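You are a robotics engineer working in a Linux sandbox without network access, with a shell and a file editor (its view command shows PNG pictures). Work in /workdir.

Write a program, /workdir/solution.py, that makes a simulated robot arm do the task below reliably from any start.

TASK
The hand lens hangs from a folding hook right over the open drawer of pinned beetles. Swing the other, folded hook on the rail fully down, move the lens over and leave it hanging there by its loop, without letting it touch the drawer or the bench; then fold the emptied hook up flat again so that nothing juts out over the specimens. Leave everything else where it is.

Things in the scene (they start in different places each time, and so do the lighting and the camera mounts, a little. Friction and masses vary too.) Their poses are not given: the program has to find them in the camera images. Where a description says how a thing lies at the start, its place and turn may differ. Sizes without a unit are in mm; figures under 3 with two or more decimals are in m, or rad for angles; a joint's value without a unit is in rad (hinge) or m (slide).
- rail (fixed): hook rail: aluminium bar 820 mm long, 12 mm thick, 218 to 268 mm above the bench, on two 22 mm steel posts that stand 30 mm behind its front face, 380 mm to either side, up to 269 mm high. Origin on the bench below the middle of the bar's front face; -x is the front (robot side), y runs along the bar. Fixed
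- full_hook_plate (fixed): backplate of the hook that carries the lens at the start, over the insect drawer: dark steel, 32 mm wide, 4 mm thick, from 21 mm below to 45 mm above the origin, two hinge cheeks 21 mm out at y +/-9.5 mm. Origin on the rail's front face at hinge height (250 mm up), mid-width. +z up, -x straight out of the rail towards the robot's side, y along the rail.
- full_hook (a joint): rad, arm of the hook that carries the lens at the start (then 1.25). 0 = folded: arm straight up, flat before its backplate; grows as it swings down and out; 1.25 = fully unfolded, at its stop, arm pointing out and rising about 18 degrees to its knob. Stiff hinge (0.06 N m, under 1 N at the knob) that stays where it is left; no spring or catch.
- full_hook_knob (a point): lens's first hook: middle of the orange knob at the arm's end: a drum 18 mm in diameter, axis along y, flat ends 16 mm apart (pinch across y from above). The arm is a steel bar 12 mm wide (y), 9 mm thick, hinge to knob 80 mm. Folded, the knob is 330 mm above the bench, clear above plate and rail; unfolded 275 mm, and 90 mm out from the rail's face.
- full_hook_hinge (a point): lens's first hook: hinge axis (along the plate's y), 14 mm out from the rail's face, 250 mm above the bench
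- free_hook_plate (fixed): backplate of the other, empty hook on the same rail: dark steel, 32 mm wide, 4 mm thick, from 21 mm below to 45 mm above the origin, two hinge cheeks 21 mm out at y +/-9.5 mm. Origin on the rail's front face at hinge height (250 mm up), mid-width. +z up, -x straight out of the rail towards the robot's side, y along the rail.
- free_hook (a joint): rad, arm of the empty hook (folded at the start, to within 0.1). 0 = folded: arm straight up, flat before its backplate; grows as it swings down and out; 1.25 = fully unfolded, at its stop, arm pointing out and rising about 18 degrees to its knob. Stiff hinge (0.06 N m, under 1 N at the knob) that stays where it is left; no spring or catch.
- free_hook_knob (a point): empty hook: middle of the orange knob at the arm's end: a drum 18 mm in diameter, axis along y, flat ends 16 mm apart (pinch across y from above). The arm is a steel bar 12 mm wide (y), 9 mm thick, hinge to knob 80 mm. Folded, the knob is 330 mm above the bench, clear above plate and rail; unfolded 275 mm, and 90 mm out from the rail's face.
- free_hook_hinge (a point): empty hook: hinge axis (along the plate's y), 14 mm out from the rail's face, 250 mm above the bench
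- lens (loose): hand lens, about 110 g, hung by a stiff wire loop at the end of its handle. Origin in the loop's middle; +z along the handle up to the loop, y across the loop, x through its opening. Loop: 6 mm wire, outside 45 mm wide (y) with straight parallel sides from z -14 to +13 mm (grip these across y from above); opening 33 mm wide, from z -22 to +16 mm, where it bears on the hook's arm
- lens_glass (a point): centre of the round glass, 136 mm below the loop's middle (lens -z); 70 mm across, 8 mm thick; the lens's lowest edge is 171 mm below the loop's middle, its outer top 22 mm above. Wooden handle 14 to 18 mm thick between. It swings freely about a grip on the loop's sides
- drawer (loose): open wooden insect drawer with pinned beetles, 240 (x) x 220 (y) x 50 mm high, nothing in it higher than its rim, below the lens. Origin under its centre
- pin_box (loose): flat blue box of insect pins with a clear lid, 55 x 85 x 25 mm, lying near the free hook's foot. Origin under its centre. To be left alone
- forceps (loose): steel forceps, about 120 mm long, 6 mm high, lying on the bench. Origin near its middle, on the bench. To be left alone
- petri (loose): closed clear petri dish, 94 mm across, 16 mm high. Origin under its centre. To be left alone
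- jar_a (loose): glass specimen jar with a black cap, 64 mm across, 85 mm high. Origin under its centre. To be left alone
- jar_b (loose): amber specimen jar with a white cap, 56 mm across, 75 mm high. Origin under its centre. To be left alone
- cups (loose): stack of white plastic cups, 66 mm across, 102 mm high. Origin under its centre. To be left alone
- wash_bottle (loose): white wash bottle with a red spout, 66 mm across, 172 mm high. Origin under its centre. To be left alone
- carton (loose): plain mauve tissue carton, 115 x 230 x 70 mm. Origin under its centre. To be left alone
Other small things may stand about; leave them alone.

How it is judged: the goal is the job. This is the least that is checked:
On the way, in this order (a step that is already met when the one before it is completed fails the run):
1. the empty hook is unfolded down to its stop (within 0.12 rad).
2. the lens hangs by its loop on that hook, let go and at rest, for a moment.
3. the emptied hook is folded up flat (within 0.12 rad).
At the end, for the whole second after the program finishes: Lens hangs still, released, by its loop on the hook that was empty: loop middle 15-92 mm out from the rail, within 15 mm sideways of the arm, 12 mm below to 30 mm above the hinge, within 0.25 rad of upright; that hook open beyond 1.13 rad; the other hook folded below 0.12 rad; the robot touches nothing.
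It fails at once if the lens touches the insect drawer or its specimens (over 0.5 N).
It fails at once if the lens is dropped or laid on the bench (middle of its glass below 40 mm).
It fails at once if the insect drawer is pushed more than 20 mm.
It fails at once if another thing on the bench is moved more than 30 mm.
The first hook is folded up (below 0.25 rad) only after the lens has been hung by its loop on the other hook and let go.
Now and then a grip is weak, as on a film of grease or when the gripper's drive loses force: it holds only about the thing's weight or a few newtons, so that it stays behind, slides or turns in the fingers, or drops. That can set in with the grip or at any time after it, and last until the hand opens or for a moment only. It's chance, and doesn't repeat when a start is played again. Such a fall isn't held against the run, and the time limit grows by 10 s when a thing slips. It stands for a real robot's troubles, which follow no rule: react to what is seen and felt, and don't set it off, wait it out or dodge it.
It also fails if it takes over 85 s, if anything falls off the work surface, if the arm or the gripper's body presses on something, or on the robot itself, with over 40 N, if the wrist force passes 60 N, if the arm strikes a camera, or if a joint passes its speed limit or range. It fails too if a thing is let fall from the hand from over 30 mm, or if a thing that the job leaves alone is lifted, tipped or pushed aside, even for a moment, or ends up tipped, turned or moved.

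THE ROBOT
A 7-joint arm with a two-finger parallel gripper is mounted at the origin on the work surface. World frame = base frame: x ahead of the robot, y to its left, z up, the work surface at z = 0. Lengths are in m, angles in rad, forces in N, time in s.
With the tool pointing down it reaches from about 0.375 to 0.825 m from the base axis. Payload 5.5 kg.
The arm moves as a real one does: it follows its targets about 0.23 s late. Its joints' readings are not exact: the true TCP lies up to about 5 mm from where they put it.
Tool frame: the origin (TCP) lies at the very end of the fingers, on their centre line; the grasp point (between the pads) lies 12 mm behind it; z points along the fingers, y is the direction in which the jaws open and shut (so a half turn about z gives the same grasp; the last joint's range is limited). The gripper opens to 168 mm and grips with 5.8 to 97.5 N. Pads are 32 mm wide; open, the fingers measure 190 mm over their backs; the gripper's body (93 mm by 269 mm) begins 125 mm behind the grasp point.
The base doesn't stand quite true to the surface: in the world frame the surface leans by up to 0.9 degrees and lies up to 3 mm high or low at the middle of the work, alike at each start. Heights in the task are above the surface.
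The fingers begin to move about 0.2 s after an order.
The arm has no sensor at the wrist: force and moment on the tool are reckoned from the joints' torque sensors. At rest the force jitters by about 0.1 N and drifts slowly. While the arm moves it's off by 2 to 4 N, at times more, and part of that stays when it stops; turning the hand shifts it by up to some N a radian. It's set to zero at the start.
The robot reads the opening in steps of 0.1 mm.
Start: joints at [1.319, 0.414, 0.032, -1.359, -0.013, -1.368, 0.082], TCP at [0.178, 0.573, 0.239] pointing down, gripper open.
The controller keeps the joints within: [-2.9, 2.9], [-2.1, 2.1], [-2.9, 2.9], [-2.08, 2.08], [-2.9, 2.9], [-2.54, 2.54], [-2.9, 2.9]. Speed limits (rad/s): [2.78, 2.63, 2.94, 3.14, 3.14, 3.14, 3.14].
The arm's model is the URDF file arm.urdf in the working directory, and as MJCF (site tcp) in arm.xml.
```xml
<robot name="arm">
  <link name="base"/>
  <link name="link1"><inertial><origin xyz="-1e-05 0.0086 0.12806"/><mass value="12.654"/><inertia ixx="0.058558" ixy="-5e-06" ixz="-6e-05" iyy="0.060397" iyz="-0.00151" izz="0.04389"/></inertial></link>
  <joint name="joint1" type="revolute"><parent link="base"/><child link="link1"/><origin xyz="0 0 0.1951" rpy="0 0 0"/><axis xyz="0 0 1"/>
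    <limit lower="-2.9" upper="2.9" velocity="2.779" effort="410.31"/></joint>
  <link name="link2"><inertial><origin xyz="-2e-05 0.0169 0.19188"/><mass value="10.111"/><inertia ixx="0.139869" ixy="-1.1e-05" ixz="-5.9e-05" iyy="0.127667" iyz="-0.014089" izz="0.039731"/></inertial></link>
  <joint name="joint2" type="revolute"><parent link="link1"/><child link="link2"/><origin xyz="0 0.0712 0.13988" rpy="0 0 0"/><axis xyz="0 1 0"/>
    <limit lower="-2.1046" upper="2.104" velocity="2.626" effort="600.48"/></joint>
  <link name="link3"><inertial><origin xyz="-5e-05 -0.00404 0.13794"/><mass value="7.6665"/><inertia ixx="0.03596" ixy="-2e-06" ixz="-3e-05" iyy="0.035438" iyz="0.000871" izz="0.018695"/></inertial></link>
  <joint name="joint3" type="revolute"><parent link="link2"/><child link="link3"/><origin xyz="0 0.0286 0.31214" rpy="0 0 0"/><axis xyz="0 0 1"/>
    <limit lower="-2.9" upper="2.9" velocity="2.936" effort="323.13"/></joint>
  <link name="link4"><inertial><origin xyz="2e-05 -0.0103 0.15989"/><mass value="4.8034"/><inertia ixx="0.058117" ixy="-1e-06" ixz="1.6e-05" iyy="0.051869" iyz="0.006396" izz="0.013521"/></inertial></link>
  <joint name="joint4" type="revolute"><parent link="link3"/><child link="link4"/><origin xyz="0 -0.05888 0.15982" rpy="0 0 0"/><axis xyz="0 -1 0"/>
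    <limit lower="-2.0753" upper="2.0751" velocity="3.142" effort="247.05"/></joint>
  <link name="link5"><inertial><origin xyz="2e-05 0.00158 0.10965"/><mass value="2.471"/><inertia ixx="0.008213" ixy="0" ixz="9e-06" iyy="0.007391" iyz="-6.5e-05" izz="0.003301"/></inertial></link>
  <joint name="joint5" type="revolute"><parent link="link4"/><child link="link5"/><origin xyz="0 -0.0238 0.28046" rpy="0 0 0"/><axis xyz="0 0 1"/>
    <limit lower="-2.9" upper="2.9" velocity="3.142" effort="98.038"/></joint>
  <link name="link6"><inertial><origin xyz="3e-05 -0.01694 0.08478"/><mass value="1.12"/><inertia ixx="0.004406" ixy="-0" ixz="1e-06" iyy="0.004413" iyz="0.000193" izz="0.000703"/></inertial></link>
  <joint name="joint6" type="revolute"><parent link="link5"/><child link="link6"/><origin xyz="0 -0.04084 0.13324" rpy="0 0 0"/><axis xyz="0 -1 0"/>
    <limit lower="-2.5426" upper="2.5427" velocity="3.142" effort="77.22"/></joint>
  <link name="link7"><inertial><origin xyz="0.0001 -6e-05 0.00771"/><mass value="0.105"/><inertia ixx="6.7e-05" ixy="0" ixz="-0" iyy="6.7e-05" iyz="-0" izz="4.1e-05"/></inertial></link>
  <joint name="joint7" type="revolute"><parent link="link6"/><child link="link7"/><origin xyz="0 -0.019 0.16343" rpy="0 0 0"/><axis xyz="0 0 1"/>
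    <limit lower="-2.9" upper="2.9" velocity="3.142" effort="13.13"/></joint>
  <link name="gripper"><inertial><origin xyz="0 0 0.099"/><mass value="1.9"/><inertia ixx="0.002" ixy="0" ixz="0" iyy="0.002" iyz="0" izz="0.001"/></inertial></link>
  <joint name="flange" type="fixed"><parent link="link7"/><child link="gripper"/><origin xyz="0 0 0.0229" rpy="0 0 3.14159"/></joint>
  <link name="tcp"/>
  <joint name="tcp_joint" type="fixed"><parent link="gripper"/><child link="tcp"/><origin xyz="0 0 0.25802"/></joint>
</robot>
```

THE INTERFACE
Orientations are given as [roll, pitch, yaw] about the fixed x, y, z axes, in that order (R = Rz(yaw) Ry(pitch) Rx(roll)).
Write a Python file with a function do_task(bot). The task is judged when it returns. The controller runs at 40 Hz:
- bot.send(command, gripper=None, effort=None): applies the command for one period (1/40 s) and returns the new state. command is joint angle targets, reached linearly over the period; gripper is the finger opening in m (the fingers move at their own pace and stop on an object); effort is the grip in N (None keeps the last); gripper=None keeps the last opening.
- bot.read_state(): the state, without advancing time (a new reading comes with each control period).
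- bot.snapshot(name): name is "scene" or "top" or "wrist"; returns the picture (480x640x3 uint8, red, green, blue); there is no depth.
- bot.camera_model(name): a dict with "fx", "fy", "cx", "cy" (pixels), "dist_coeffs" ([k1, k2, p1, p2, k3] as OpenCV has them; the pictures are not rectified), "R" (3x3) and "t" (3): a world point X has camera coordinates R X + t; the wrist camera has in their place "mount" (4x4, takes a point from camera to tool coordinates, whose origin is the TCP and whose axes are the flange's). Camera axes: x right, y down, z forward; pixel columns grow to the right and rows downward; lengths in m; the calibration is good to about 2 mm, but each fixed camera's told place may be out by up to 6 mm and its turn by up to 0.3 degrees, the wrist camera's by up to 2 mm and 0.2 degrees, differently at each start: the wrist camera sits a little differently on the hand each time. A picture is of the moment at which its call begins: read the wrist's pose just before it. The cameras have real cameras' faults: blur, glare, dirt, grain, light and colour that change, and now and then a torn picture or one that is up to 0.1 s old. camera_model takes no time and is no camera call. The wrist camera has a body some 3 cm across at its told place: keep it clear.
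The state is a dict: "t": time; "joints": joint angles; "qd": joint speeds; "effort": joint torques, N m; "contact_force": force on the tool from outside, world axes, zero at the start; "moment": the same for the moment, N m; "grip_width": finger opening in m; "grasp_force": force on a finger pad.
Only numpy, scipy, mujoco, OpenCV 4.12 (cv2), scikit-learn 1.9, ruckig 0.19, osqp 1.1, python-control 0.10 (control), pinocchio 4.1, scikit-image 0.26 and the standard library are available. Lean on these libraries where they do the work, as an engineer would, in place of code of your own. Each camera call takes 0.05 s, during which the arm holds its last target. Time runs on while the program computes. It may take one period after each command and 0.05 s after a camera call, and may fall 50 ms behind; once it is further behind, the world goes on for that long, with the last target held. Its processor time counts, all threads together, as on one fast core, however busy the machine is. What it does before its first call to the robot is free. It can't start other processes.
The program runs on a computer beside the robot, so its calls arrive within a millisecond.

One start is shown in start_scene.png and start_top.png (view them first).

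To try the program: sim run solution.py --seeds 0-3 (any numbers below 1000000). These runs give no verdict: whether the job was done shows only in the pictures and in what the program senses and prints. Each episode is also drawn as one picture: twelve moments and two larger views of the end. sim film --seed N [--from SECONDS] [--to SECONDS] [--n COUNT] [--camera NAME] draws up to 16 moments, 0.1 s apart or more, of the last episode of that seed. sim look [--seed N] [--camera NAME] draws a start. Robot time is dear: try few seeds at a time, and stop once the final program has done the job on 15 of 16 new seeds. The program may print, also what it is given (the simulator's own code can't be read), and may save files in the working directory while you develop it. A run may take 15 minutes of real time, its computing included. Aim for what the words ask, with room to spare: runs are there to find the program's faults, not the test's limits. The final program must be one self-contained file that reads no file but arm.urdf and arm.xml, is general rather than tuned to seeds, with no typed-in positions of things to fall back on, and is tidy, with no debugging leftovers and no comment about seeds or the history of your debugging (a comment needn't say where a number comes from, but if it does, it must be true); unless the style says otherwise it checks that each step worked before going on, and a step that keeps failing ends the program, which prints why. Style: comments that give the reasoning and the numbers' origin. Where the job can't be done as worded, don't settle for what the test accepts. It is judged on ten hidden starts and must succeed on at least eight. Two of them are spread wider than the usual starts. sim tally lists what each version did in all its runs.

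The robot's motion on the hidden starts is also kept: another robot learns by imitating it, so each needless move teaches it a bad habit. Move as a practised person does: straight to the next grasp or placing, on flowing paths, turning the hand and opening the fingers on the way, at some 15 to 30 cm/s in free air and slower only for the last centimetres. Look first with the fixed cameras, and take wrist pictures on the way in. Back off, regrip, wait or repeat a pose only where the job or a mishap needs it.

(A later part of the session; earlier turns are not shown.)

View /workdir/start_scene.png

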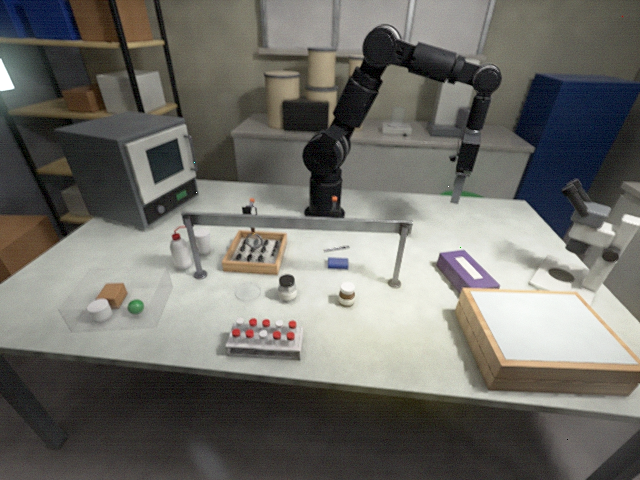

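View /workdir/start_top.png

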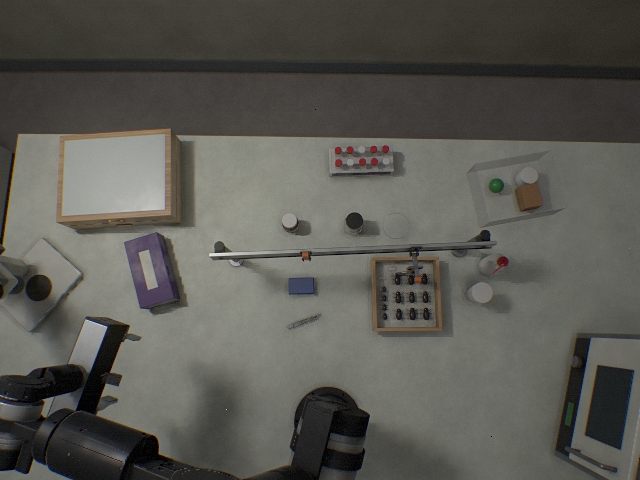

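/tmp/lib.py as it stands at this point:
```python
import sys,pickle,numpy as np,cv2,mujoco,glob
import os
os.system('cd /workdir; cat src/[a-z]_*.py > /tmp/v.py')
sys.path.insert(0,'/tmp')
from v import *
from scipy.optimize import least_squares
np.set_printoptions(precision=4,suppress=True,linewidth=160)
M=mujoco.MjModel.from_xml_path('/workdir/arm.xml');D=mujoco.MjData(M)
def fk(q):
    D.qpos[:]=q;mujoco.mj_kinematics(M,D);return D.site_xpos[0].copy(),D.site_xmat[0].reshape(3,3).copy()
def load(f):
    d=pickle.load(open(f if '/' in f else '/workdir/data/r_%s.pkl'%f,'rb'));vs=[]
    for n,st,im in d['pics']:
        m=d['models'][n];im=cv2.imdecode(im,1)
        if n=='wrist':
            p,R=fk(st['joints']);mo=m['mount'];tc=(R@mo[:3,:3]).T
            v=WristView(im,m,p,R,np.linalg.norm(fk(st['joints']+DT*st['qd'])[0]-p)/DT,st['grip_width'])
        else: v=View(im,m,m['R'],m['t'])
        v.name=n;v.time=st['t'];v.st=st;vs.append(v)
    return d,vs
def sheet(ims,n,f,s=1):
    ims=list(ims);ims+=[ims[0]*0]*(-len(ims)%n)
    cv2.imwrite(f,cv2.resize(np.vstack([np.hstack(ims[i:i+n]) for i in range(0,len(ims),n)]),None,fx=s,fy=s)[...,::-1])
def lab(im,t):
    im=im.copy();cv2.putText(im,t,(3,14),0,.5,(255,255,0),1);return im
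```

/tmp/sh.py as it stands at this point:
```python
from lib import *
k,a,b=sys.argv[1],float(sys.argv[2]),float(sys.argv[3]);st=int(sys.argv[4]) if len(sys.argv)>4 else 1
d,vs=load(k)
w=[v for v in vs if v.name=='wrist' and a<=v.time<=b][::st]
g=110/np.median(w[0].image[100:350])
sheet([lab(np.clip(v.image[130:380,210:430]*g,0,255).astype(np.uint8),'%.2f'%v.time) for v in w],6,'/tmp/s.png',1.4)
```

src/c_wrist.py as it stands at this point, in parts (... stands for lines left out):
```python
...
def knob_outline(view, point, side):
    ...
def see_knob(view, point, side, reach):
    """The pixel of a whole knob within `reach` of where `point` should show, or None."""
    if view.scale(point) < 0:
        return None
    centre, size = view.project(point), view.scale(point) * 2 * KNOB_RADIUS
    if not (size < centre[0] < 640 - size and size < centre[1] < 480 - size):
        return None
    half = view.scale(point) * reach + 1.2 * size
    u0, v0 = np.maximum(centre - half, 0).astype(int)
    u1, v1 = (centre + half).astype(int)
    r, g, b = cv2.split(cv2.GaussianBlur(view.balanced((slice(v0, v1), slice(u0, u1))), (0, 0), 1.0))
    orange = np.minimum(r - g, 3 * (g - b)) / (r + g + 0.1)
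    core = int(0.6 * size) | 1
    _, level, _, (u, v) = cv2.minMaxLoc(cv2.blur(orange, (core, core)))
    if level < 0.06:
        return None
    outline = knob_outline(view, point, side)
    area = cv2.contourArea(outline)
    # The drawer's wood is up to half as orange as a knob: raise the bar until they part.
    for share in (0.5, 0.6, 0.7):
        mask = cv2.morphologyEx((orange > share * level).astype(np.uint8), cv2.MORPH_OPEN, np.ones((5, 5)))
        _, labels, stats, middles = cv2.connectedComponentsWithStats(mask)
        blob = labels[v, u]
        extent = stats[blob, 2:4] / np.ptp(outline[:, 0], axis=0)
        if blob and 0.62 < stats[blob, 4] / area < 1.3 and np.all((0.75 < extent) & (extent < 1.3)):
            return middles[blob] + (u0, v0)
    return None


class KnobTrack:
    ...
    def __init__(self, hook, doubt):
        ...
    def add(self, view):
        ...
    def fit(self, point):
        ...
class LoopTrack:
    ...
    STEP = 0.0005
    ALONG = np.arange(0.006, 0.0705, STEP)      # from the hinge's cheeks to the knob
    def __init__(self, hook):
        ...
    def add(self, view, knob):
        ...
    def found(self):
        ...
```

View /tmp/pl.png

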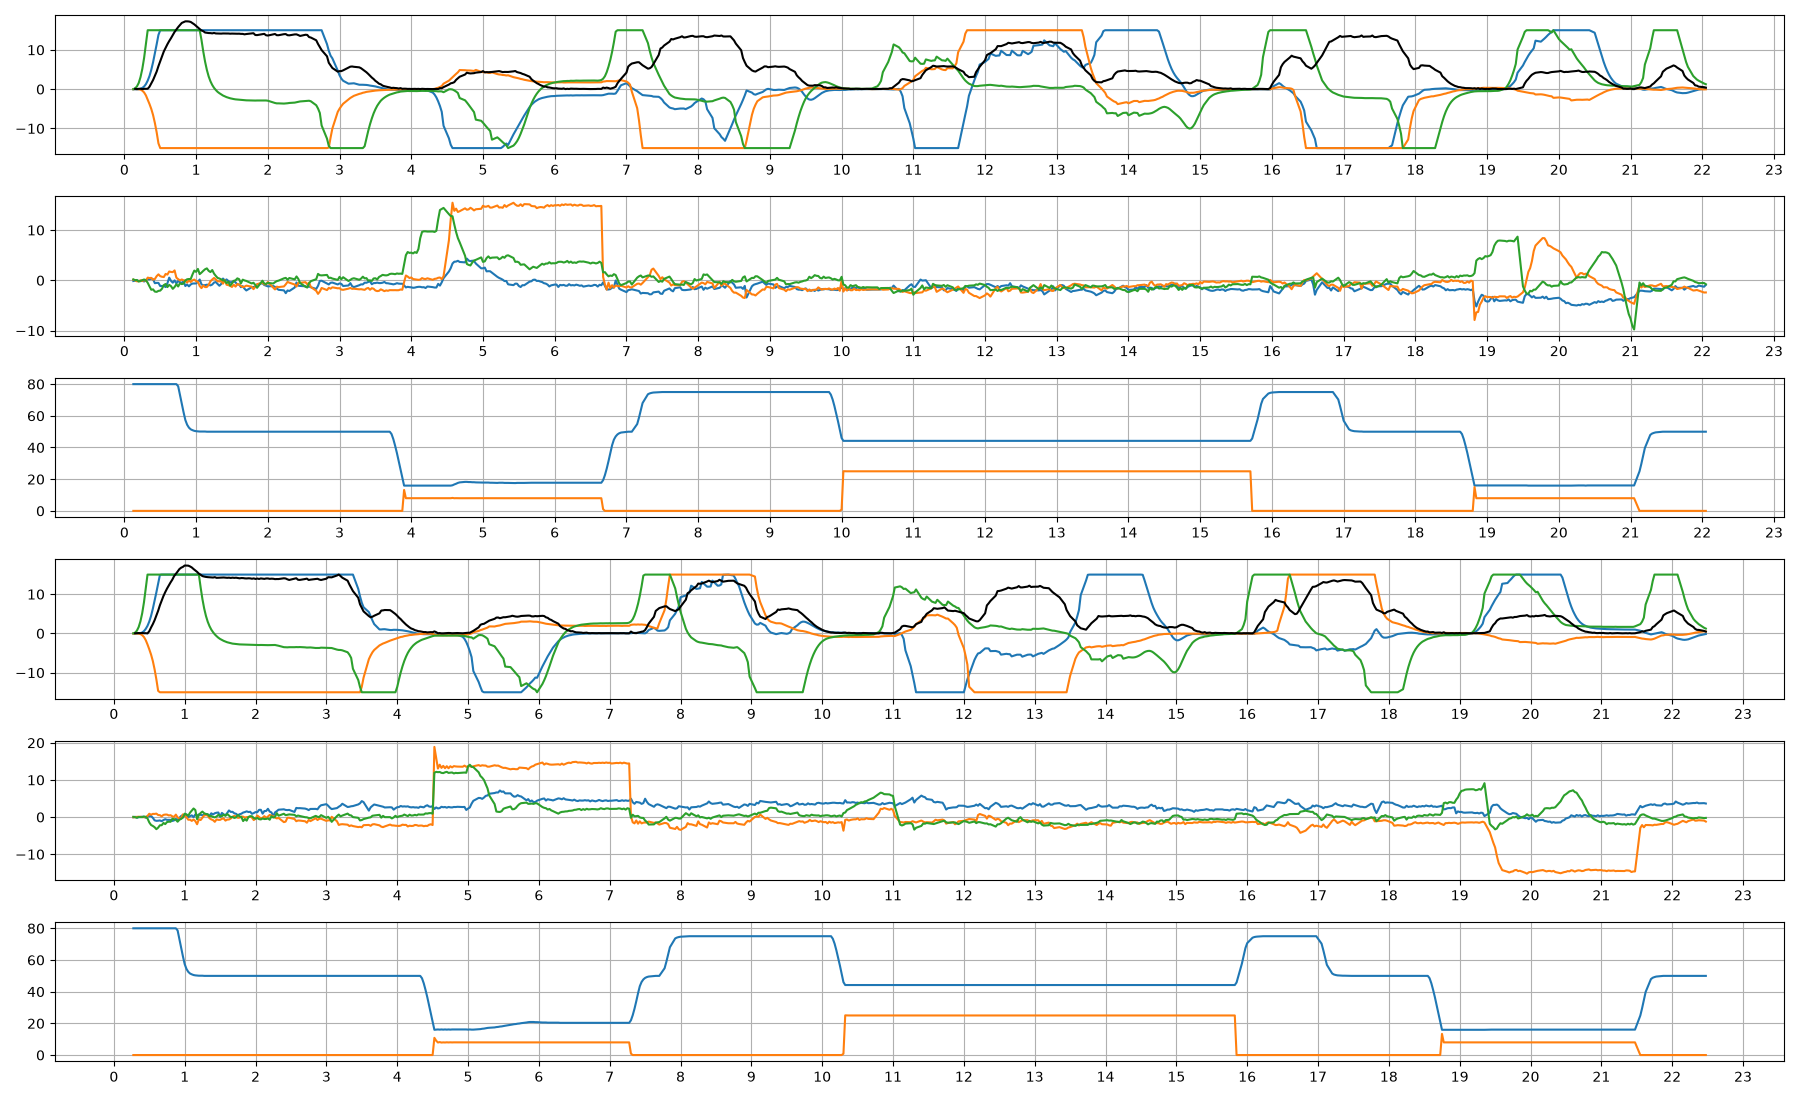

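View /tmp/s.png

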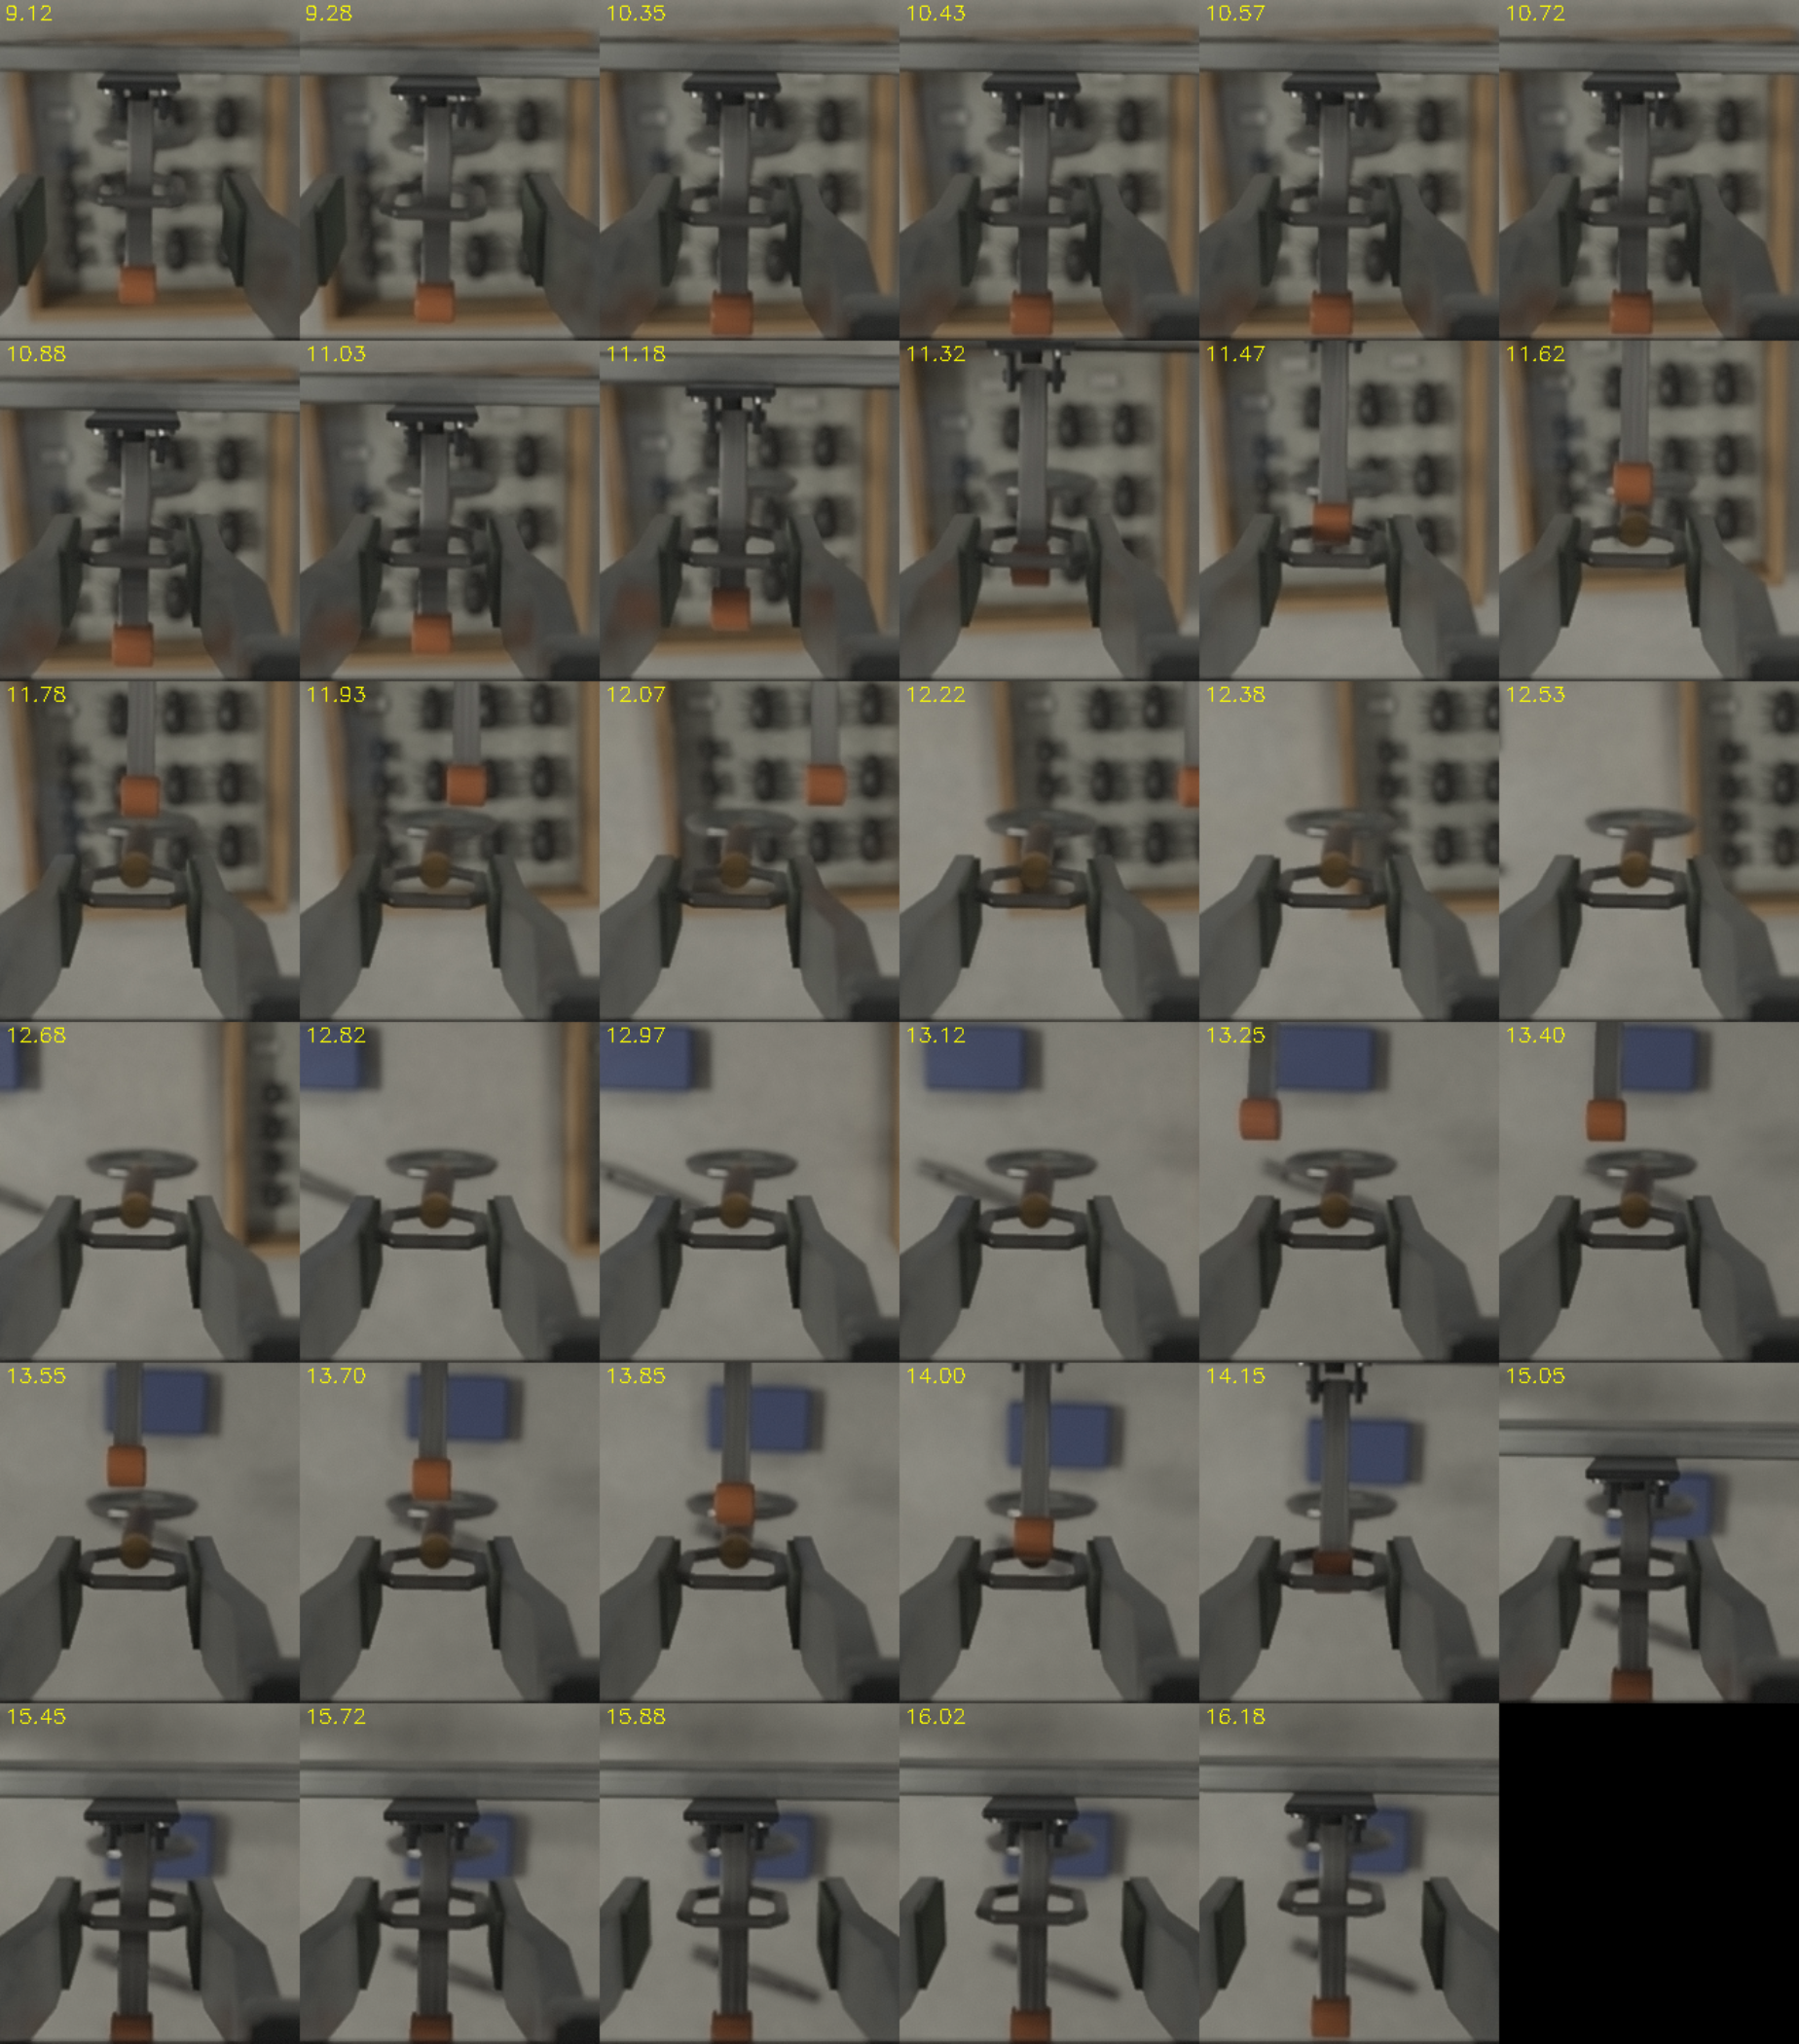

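```bash
cd /workdir; cat > /tmp/t5.py <<'E'
from lib import *
ims=[]
for k in ('3395dee0','2fd9d594','03b44a43','183022ed'):
    d,vs=load(k)
    w=[v for v in vs if v.name=='wrist' and v.st['grasp_force']>20]
    for i in (0,5,7,9,12,17,25,-1):
        v=w[i];im=v.image.copy();p=v.project(v.tcp+v.tool@[0,0,-0.031]);cv2.circle(im,tuple(p.astype(int)),1,(255,0,0))
        ims.append(im[220:370,260:380])
sheet(ims,8,'/tmp/s2.png',2)
E
python /tmp/t5.py; python /tmp/sh.py 183022ed 2.4 7.8
```

View /tmp/s2.png

View /tmp/s.png

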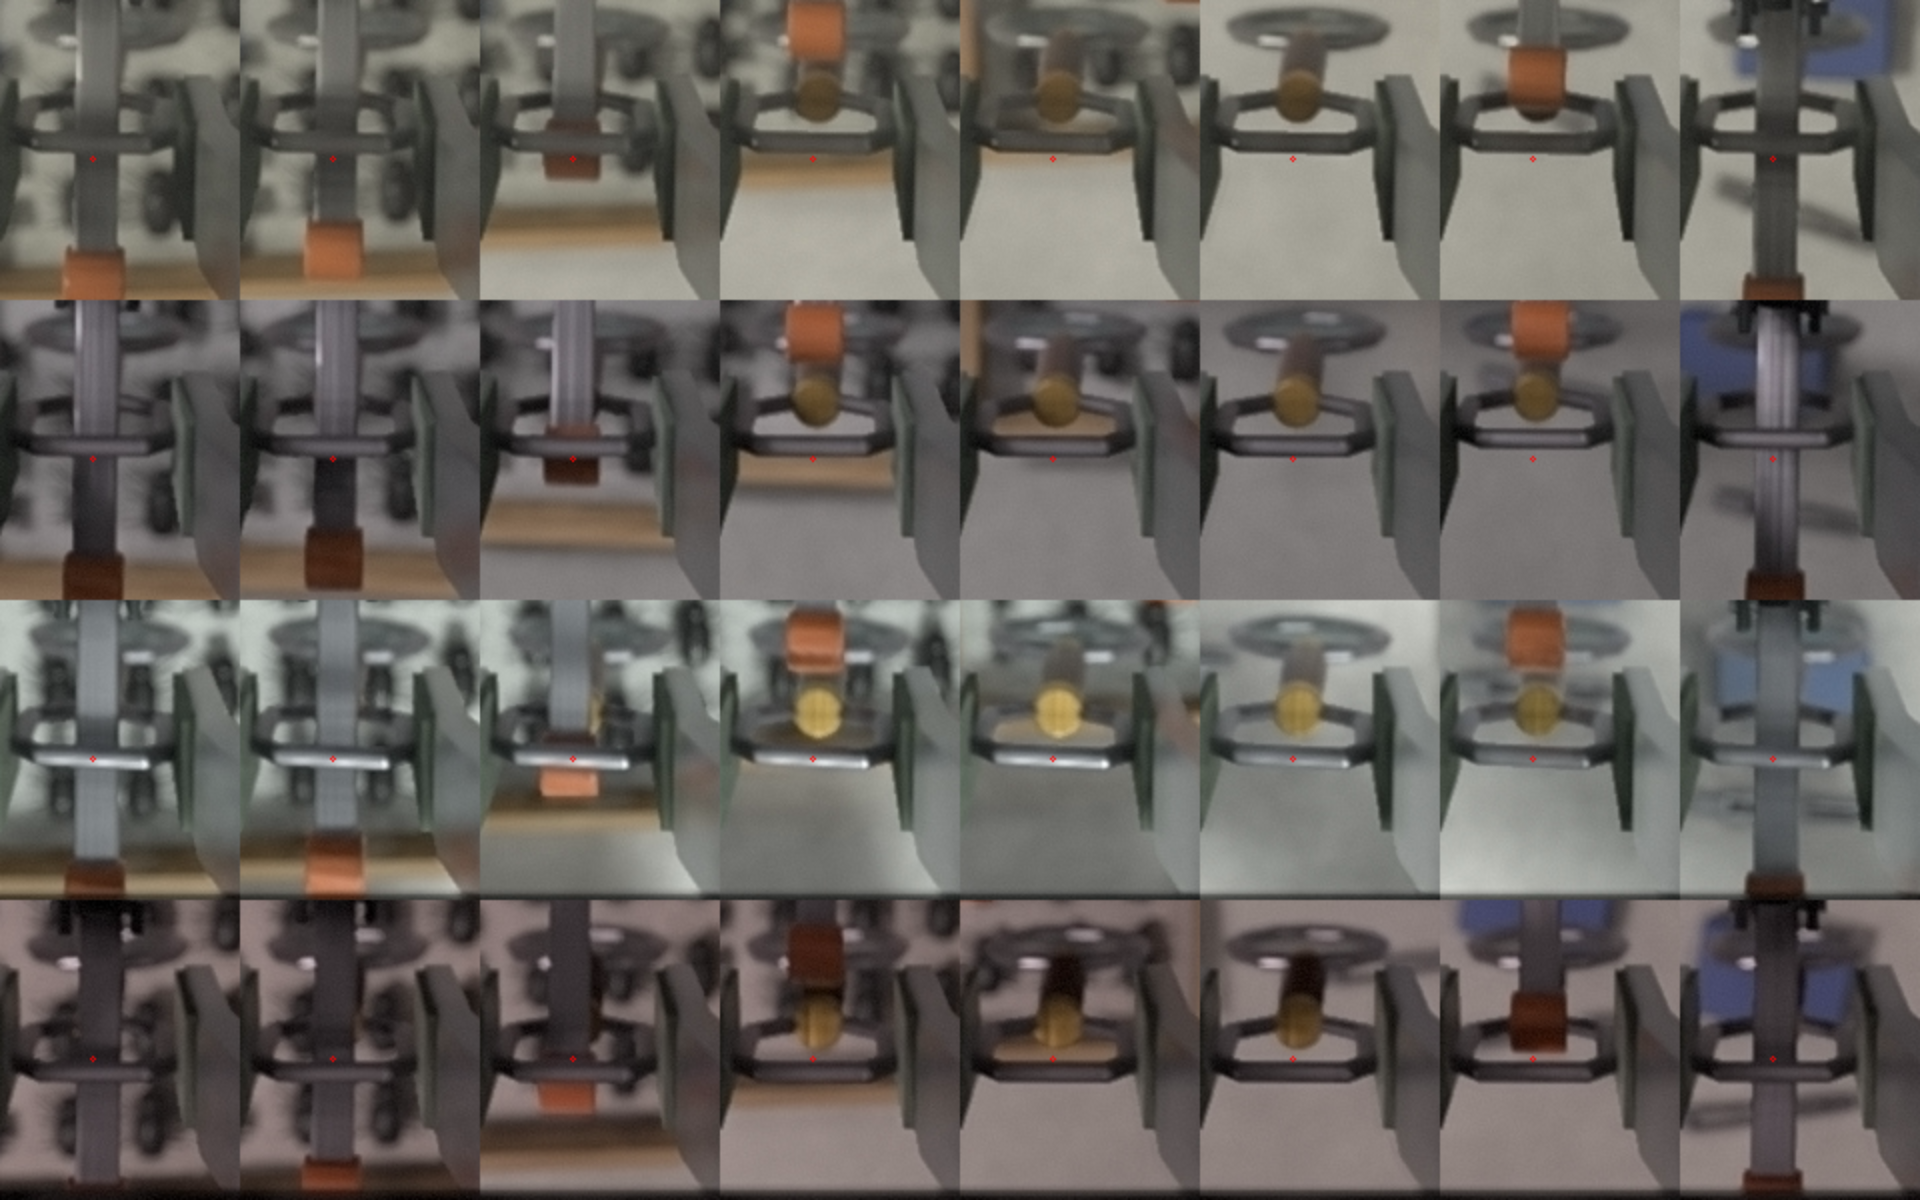

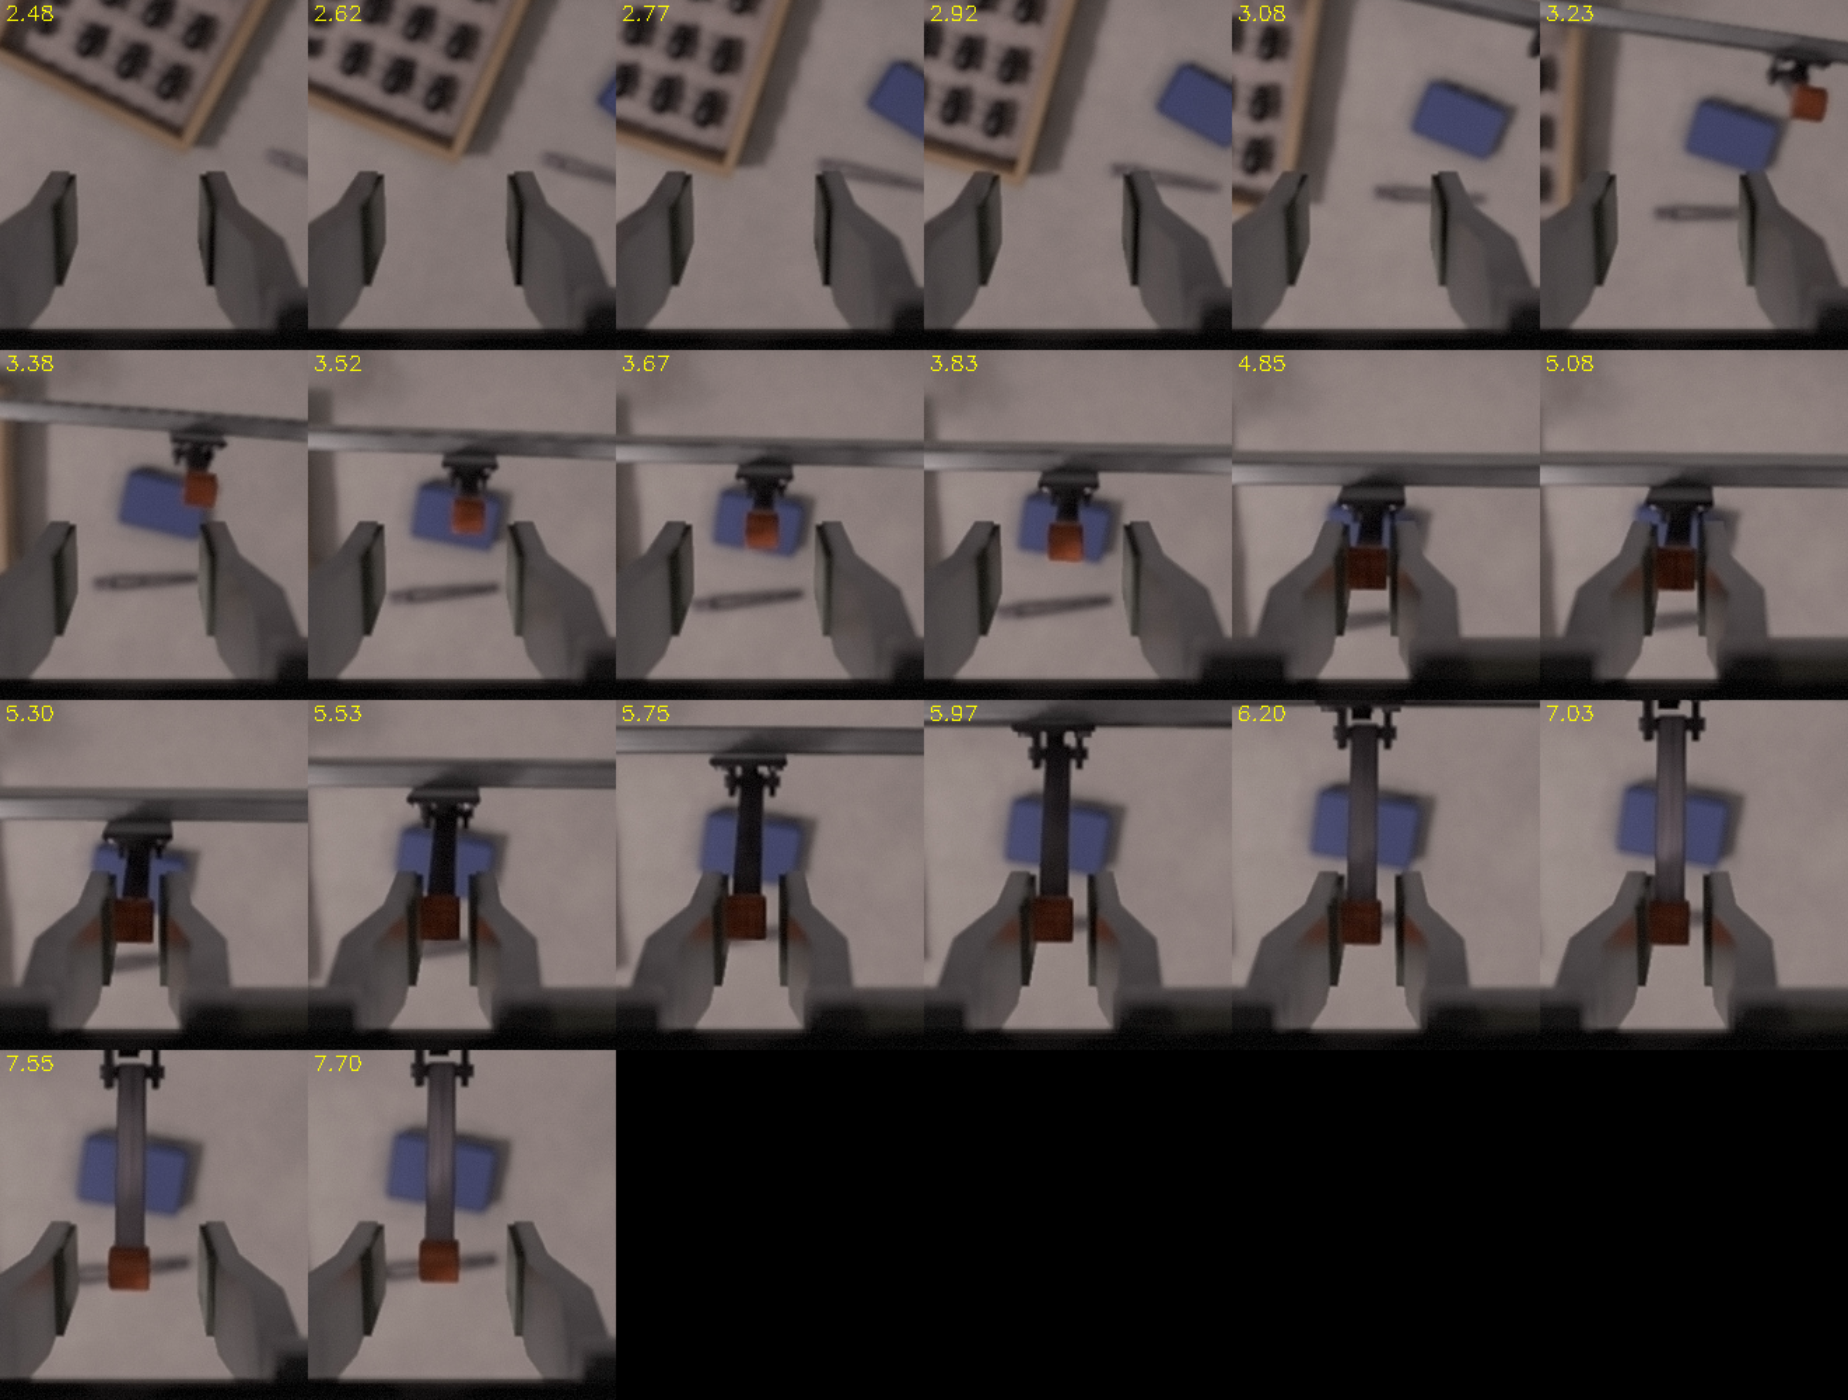

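```bash
cd /workdir; python - <<'E'
p='/workdir/src/c_wrist.py';s=open(p).read()
s=s.replace('''    orange = np.minimum(r - g, 3 * (g - b)) / (r + g + 0.1)
    core = int(0.6 * size) | 1
    _, level, _, (u, v) = cv2.minMaxLoc(cv2.blur(orange, (core, core)))
    if level < 0.06:
        return None
''','''    # Green-over-blue tells the knob from red things, but a blue background bleeds into its
    # rim, so it only picks the spot; the outline comes from red-over-green.
    core = (int(0.6 * size) | 1,) * 2
    _, level, _, (u, v) = cv2.minMaxLoc(cv2.blur(np.minimum(r - g, 3 * (g - b)) / (r + g + 0.1), core))
    if level < 0.06:
        return None
    orange = (r - g) / (r + g + 0.1)
    level = cv2.blur(orange, core)[v, u]
''').replace("for share in (0.5, 0.6, 0.7)","for share in (0.45, 0.55, 0.65, 0.75)")
s+='''class WireWatch:
    """Follows the held loop's top wire between the fingers, to tell how far it has slid down.

    The camera looks past the fingers at 20 degrees, so 2 mm of sliding show as one pixel.
    """

    ROWS = np.arange(-40.0, 28.1, 0.5)       # pixels from where the wire should lie

    def __init__(self, view, height):
        """`height`: of the wire above the fingertips."""
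        wire, lower = view.project(view.tcp + np.outer([-height, -height + 0.01], view.tool[:, 2]))
        self.pixel, self.per_metre = wire, (wire[1] - lower[1]) / 0.01
        self.half = int(0.013 * view.scale(view.tcp - height * view.tool[:, 2]))
        edges = self.edges(view)
        both = np.minimum(np.roll(edges, 10), np.roll(edges, -10)) + gaussian_filter1d(edges, 7)
        self.row = np.argmax(both * np.exp(-0.5 * (self.ROWS / 14) ** 2) * (np.abs(self.ROWS) < 16))
        self.pattern = edges[self.row - 18:self.row + 19]
        self.readings = [0.0]

    def edges(self, view):
        """Strength, row by row, of sharp edges that run from finger to finger."""
        columns, rows = np.meshgrid(self.pixel[0] + np.arange(-self.half, self.half + 1), self.pixel[1] + self.ROWS)
        patch = np.log(cv2.remap(view.grey(), columns.astype(np.float32), rows.astype(np.float32), cv2.INTER_LINEAR) + 15)
        patch = cv2.GaussianBlur(patch, (0, 0), sigmaX=2, sigmaY=1.2)
        sharp = np.gradient(patch - gaussian_filter1d(patch, 8, axis=0), axis=0)
        return np.sqrt(np.abs(sharp)).mean(axis=1).astype(np.float32)

    def add(self, view):
        match = cv2.matchTemplate(self.edges(view)[:, None], self.pattern[:, None], cv2.TM_CCOEFF_NORMED).ravel()
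        slid = (self.row - 18 - np.arange(len(match))) * 0.5 / self.per_metre
        score = match - 8 * np.abs(slid - self.slid) - (slid < -0.008) - (slid > 0.03)
        best = np.argmax(score)
        self.dbg = match[best]
        if match[best] > 0.45:
            self.readings.append(slid[best])

    @property
    def slid(self):
        """The median of three, so that one bad picture doesn't count."""
        return float(np.median(([0.0, 0.0] + self.readings)[-3:]))


'''
open(p,'w').write(s)
E
cat > /tmp/t6.py <<'E'
from lib import *
ims=[]
for k in sys.argv[1:]:
    d,vs=load(k)
    w=[v for v in vs if v.name=='wrist' and v.st['grasp_force']>12 and v.width>.03]
    W=WireWatch(w[0],0.031);o=[];E=[]
    for v in w[1:]:
        W.add(v);o.append('%.0f(%.1f)'%(W.readings[-1]*1e3,W.dbg));E.append(W.edges(v))
    print(k,W.ROWS[W.row],W.per_metre,' '.join(o))
    E=np.array(E).T;E=np.repeat(np.clip(E/E.max()*255,0,255).astype(np.uint8)[...,None],3,2);E[W.row,0]=(255,0,0);ims.append(cv2.resize(E,(400,411),interpolation=0))
    tr=KnobTrack(find_hooks(vs[0],vs[1])[0],.012);n=[tr.add(v) is not None for v in vs[2:] if v.time<4.2 and v.width>.04];print(n,tr.agreeing,tr.hook.knob()-tr.prior)
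sheet(ims,4,'/tmp/s.png')
E
python /tmp/t6.py 3395dee0 2fd9d594 03b44a43 183022ed
```

View /tmp/s.png

```text
3395dee0 -8.5 663.4555099306795 0(1.0) 0(1.0) 0(1.0) 0(0.9) 0(0.9) 0(0.8) 0(0.9) 0(0.9) 16(0.7) 0(0.8) 0(0.9) 0(0.8) 0(0.8) 0(0.9) 0(0.8) 0(0.8) 0(0.8) 0(0.8) 0(0.8) 0(0.8) 0(0.8) 0(0.8) 0(0.8) 0(0.7) 0(0.7) 0(0.6) -1(0.8) 0(0.8)
[False, False, False, True, True, True, True, True, True, True, True] 8 [-0.009  -0.0053  0.0011]
2fd9d594 -6.5 663.4706371842242 0(1.0) 0(1.0) 0(1.0) 0(0.9) 0(0.9) -1(0.9) -1(0.9) 0(0.8) -1(0.8) 0(0.9) 0(0.8) 0(0.9) 0(0.8) 0(0.8) 0(0.8) 0(0.9) 0(0.9) 0(0.9) 0(0.9) 0(0.9) 0(0.9) 0(0.9) 5(0.8) 5(0.8) 5(0.8) 5(0.8) 6(0.8) 6(0.9) 6(0.9)
[False, False, False, True, True, True, True, True, True, True, True] 8 [-0.0001 -0.0002  0.0005]
03b44a43 -2.0 663.4737507796956 0(1.0) 0(1.0) 0(1.0) 0(1.0) 0(1.0) 0(0.9) 0(0.8) 0(0.9) 0(0.7) 0(0.8) 0(0.9) 0(0.9) 0(0.9) 0(0.8) 1(0.7) 8(0.7) 8(0.7) 8(0.7) 8(0.8) 8(0.7) 8(0.7) 8(0.6) 8(0.7) 8(0.6) 8(0.7) 8(0.6) 2(0.7) 1(0.8) 1(0.9)
[False, False, False, True, True, True, True, True, True, True, True] 8 [ 0.0062 -0.0015 -0.001 ]
183022ed 6.0 663.4583584507823 0(1.0) 0(1.0) 0(1.0) 0(0.9) 0(0.7) 0(0.6) 0(0.9) 0(0.6) 0(0.7) 0(0.7) 0(0.6) 0(0.6) 0(0.6) 0(0.6) 0(0.5) 0(0.5) 1(0.5) 0(0.5) 1(0.5) 1(0.5) 1(0.5) 1(0.5) 1(0.5) 1(0.5) 12(0.7) 1(0.7) 1(0.8)
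[False, False, False, True, True, True, True, True, True, True, True] 7 [ 0.0024 -0.0038  0.0012]
```

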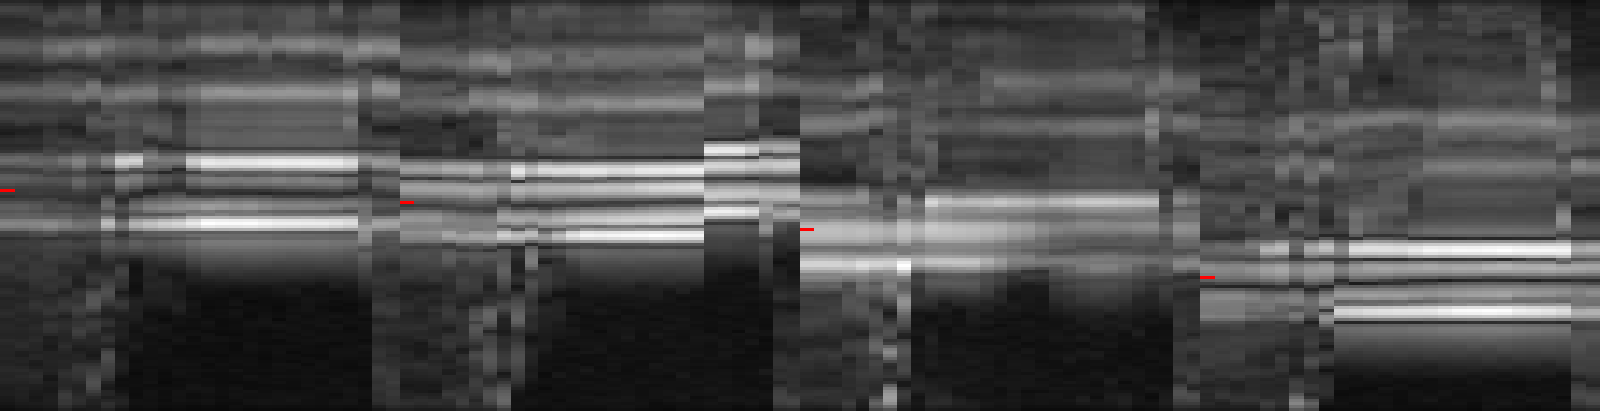

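```bash
cd /workdir; python - <<'E'
p='/workdir/src/c_wrist.py';s=open(p).read()
s=s[:s.index('class WireWatch')]+'''class WireWatch:
    """Follows the held loop between the fingers, to tell how far it has slid down.

    The camera looks past the fingers at 20 degrees, so 1.5 mm of sliding show as one pixel.
    """

    ROWS = np.arange(-64.0, 32.1, 0.5)       # pixels from where the top wire should lie
    ABOVE, BELOW = 50, 18                    # rows of the pattern: the lower wire and the top one

    def __init__(self, view, height):
        """`height`: of the top wire above the fingertips."""
        wire, lower = view.project(view.tcp + np.outer([-height, -height + 0.01], view.tool[:, 2]))
        self.per_row = 0.5 * 0.01 / (wire[1] - lower[1])
        half = int(0.017 * view.scale(view.tcp - height * view.tool[:, 2]))
        self.grid = [g.astype(np.float32) for g in np.meshgrid(wire[0] + np.arange(-half, half + 1), wire[1] + self.ROWS)]
        edges = self.edges(view)
        # The wire is the pair of edges 6 mm (some 11 pixels) apart nearest to where it should be.
        rows = edges.mean(axis=1)
        pair = np.minimum(np.roll(rows, 11), np.roll(rows, -11)) + gaussian_filter1d(rows, 7)
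        self.top = np.argmax(pair * np.exp(-0.5 * (self.ROWS / 20) ** 2) * (np.abs(self.ROWS) < 15)) - self.ABOVE
        self.pattern = edges[self.top:self.top + self.ABOVE + self.BELOW]
        self.readings = [0.0] * 3

    def edges(self, view):
        """Strength of sharp level edges; the background is out of focus and has few."""
        patch = np.log(cv2.remap(view.grey(), *self.grid, cv2.INTER_LINEAR) + 15)
        patch = cv2.GaussianBlur(patch, (0, 0), sigmaX=1.5, sigmaY=1.2)
        return np.sqrt(np.abs(np.gradient(patch - gaussian_filter1d(patch, 8, axis=0), axis=0)))

    def add(self, view):
        edges = self.edges(view)
        match = cv2.matchTemplate(edges, self.pattern, cv2.TM_CCOEFF_NORMED).ravel()
        slid = (self.top - np.arange(len(match))) * self.per_row
        best = np.argmax(match - 6 * np.abs(slid - self.slid) - (slid < -0.008) - (slid > 0.03))
        self.dbg = match[best]
        if match[best] > 0.3:
            self.readings.append(slid[best])
            if abs(slid[best] - self.slid) < 0.002:      # follow the light as it changes on the wire
                self.pattern = 0.75 * self.pattern + 0.25 * edges[best:best + len(self.pattern)]

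    @property
    def slid(self):
        """The median of three, so that one bad picture doesn't count."""
        return float(np.median(self.readings[-3:]))


'''
open(p,'w').write(s)
E
cat > /tmp/t6.py <<'E'
from lib import *
for k in sys.argv[1:]:
    d,vs=load(k)
    w=[v for v in vs if v.name=='wrist' and v.st['grasp_force']>11 and v.width>.03]
    if not w: continue
    W=WireWatch(w[0],0.031);o=[];E=[]
    for v in w[1:]:
        W.add(v);o.append('%.0f(%.1f)'%(W.readings[-1]*1e3,W.dbg))
    print(k,W.ROWS[W.top+W.ABOVE],' '.join(o))
E
python /tmp/t6.py 3395dee0 2fd9d594 03b44a43 183022ed
cat > /tmp/reach.py <<'E'
from lib import *
class B:
    def read_state(s): return dict(joints=[1.319,0.414,0.032,-1.359,-0.013,-1.368,0.082])
    def camera_model(s,n): return None
for z in (0.24,0.28,0.33,0.39):
  for sg in (1,-1):
    a=Arm(B(),M)
    for s in np.linspace(0,1,100): a.q=a.solve(a.origin*(1-s)+s*np.array([.5,0,z,0]))
    try:
        for x in np.arange(0,.5,.002): a.q=a.solve(np.array([.5+sg*x,0,z,0]))
    except Failure as e: print(z,e,a.q)
E
python /tmp/reach.py
```

```text
3395dee0 -8.0 0(1.0) 0(1.0) 0(1.0) 0(0.9) 0(0.9) 0(0.7) 0(0.8) 0(0.7) 0(0.6) 0(0.8) 0(0.7) 0(0.7) 0(0.8) 0(0.8) 0(0.9) 0(1.0) 0(1.0) 0(1.0) 0(1.0) 0(1.0) 0(1.0) 0(1.0) 0(1.0) 0(1.0) 0(0.9) 0(0.6) 0(0.7) 0(0.9)
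2fd9d594 -7.0 0(1.0) 0(1.0) 0(1.0) 0(0.9) 0(0.8) 0(0.8) 0(0.8) 0(0.8) 0(0.8) 0(0.8) 0(0.8) 0(0.9) 0(0.9) 0(0.9) 0(1.0) 0(1.0) 0(1.0) 0(1.0) 0(1.0) 0(1.0) 0(1.0) 0(1.0) 5(0.8) 5(0.8) 5(0.9) 5(0.8) 5(0.7) 5(0.9) 5(0.9)
03b44a43 -1.5 0(1.0) 0(1.0) 0(1.0) 0(0.9) 0(0.9) 0(0.8) 0(0.7) 0(0.8) 0(0.7) 0(0.7) 0(0.9) 0(0.9) 0(0.9) 0(0.9) 0(0.9) 0(0.9) 0(0.9) 0(0.9) 0(0.8) 0(0.9) 0(0.9) 0(0.9) 0(0.9) 0(1.0) 0(1.0) 0(0.8) 0(0.6) 0(0.8) 0(0.9)
183022ed 6.5 0(0.9) 0(0.9) 0(0.9) 0(0.8) 0(0.7) 0(0.7) 0(0.7) 0(0.6) 0(0.7) 0(0.5) 0(0.7) 0(0.8) 0(0.9) 0(0.9) 0(0.9) 0(0.9) 0(0.9) 0(1.0) 0(1.0) 0(1.0) 0(1.0) 0(1.0) 0(1.0) 0(1.0) 0(0.8) 0(0.7) 0(0.9)
0.24 [0.818 0.    0.24 ] is out of the arm's reach [ 0.051   1.1253  0.032  -0.0801 -0.0309 -1.9362  0.0539]
0.24 [0.306 0.    0.24 ] is out of the arm's reach [ 0.1006 -0.204   0.032  -2.0522  0.0067 -1.2933  0.1301]
0.28 [0.8  0.   0.28] is out of the arm's reach [ 0.0531  1.1028  0.032  -0.0225 -0.0316 -2.0163  0.054 ]
0.28 [0.252 0.    0.28 ] is out of the arm's reach [ 0.1221 -0.3503  0.032  -2.0539  0.0111 -1.4379  0.1507]
0.33 [0.774 0.    0.33 ] is out of the arm's reach [ 0.0515  0.9472  0.032  -0.2192 -0.0279 -1.9752  0.0597]
0.33 [0.148 0.    0.33 ] is out of the arm's reach [ 0.2077 -0.6031  0.032  -2.0545  0.0183 -1.69    0.2363]
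0.39 [0.738 0.    0.39 ] is out of the arm's reach [ 0.0559  0.9159  0.032  -0.1175 -0.0292 -2.1082  0.0607]
0.39 [0.03 0.   0.39] is out of the arm's reach [ 1.2495 -0.8671  0.032  -1.9549  0.0276 -2.0534  1.283 ]
```

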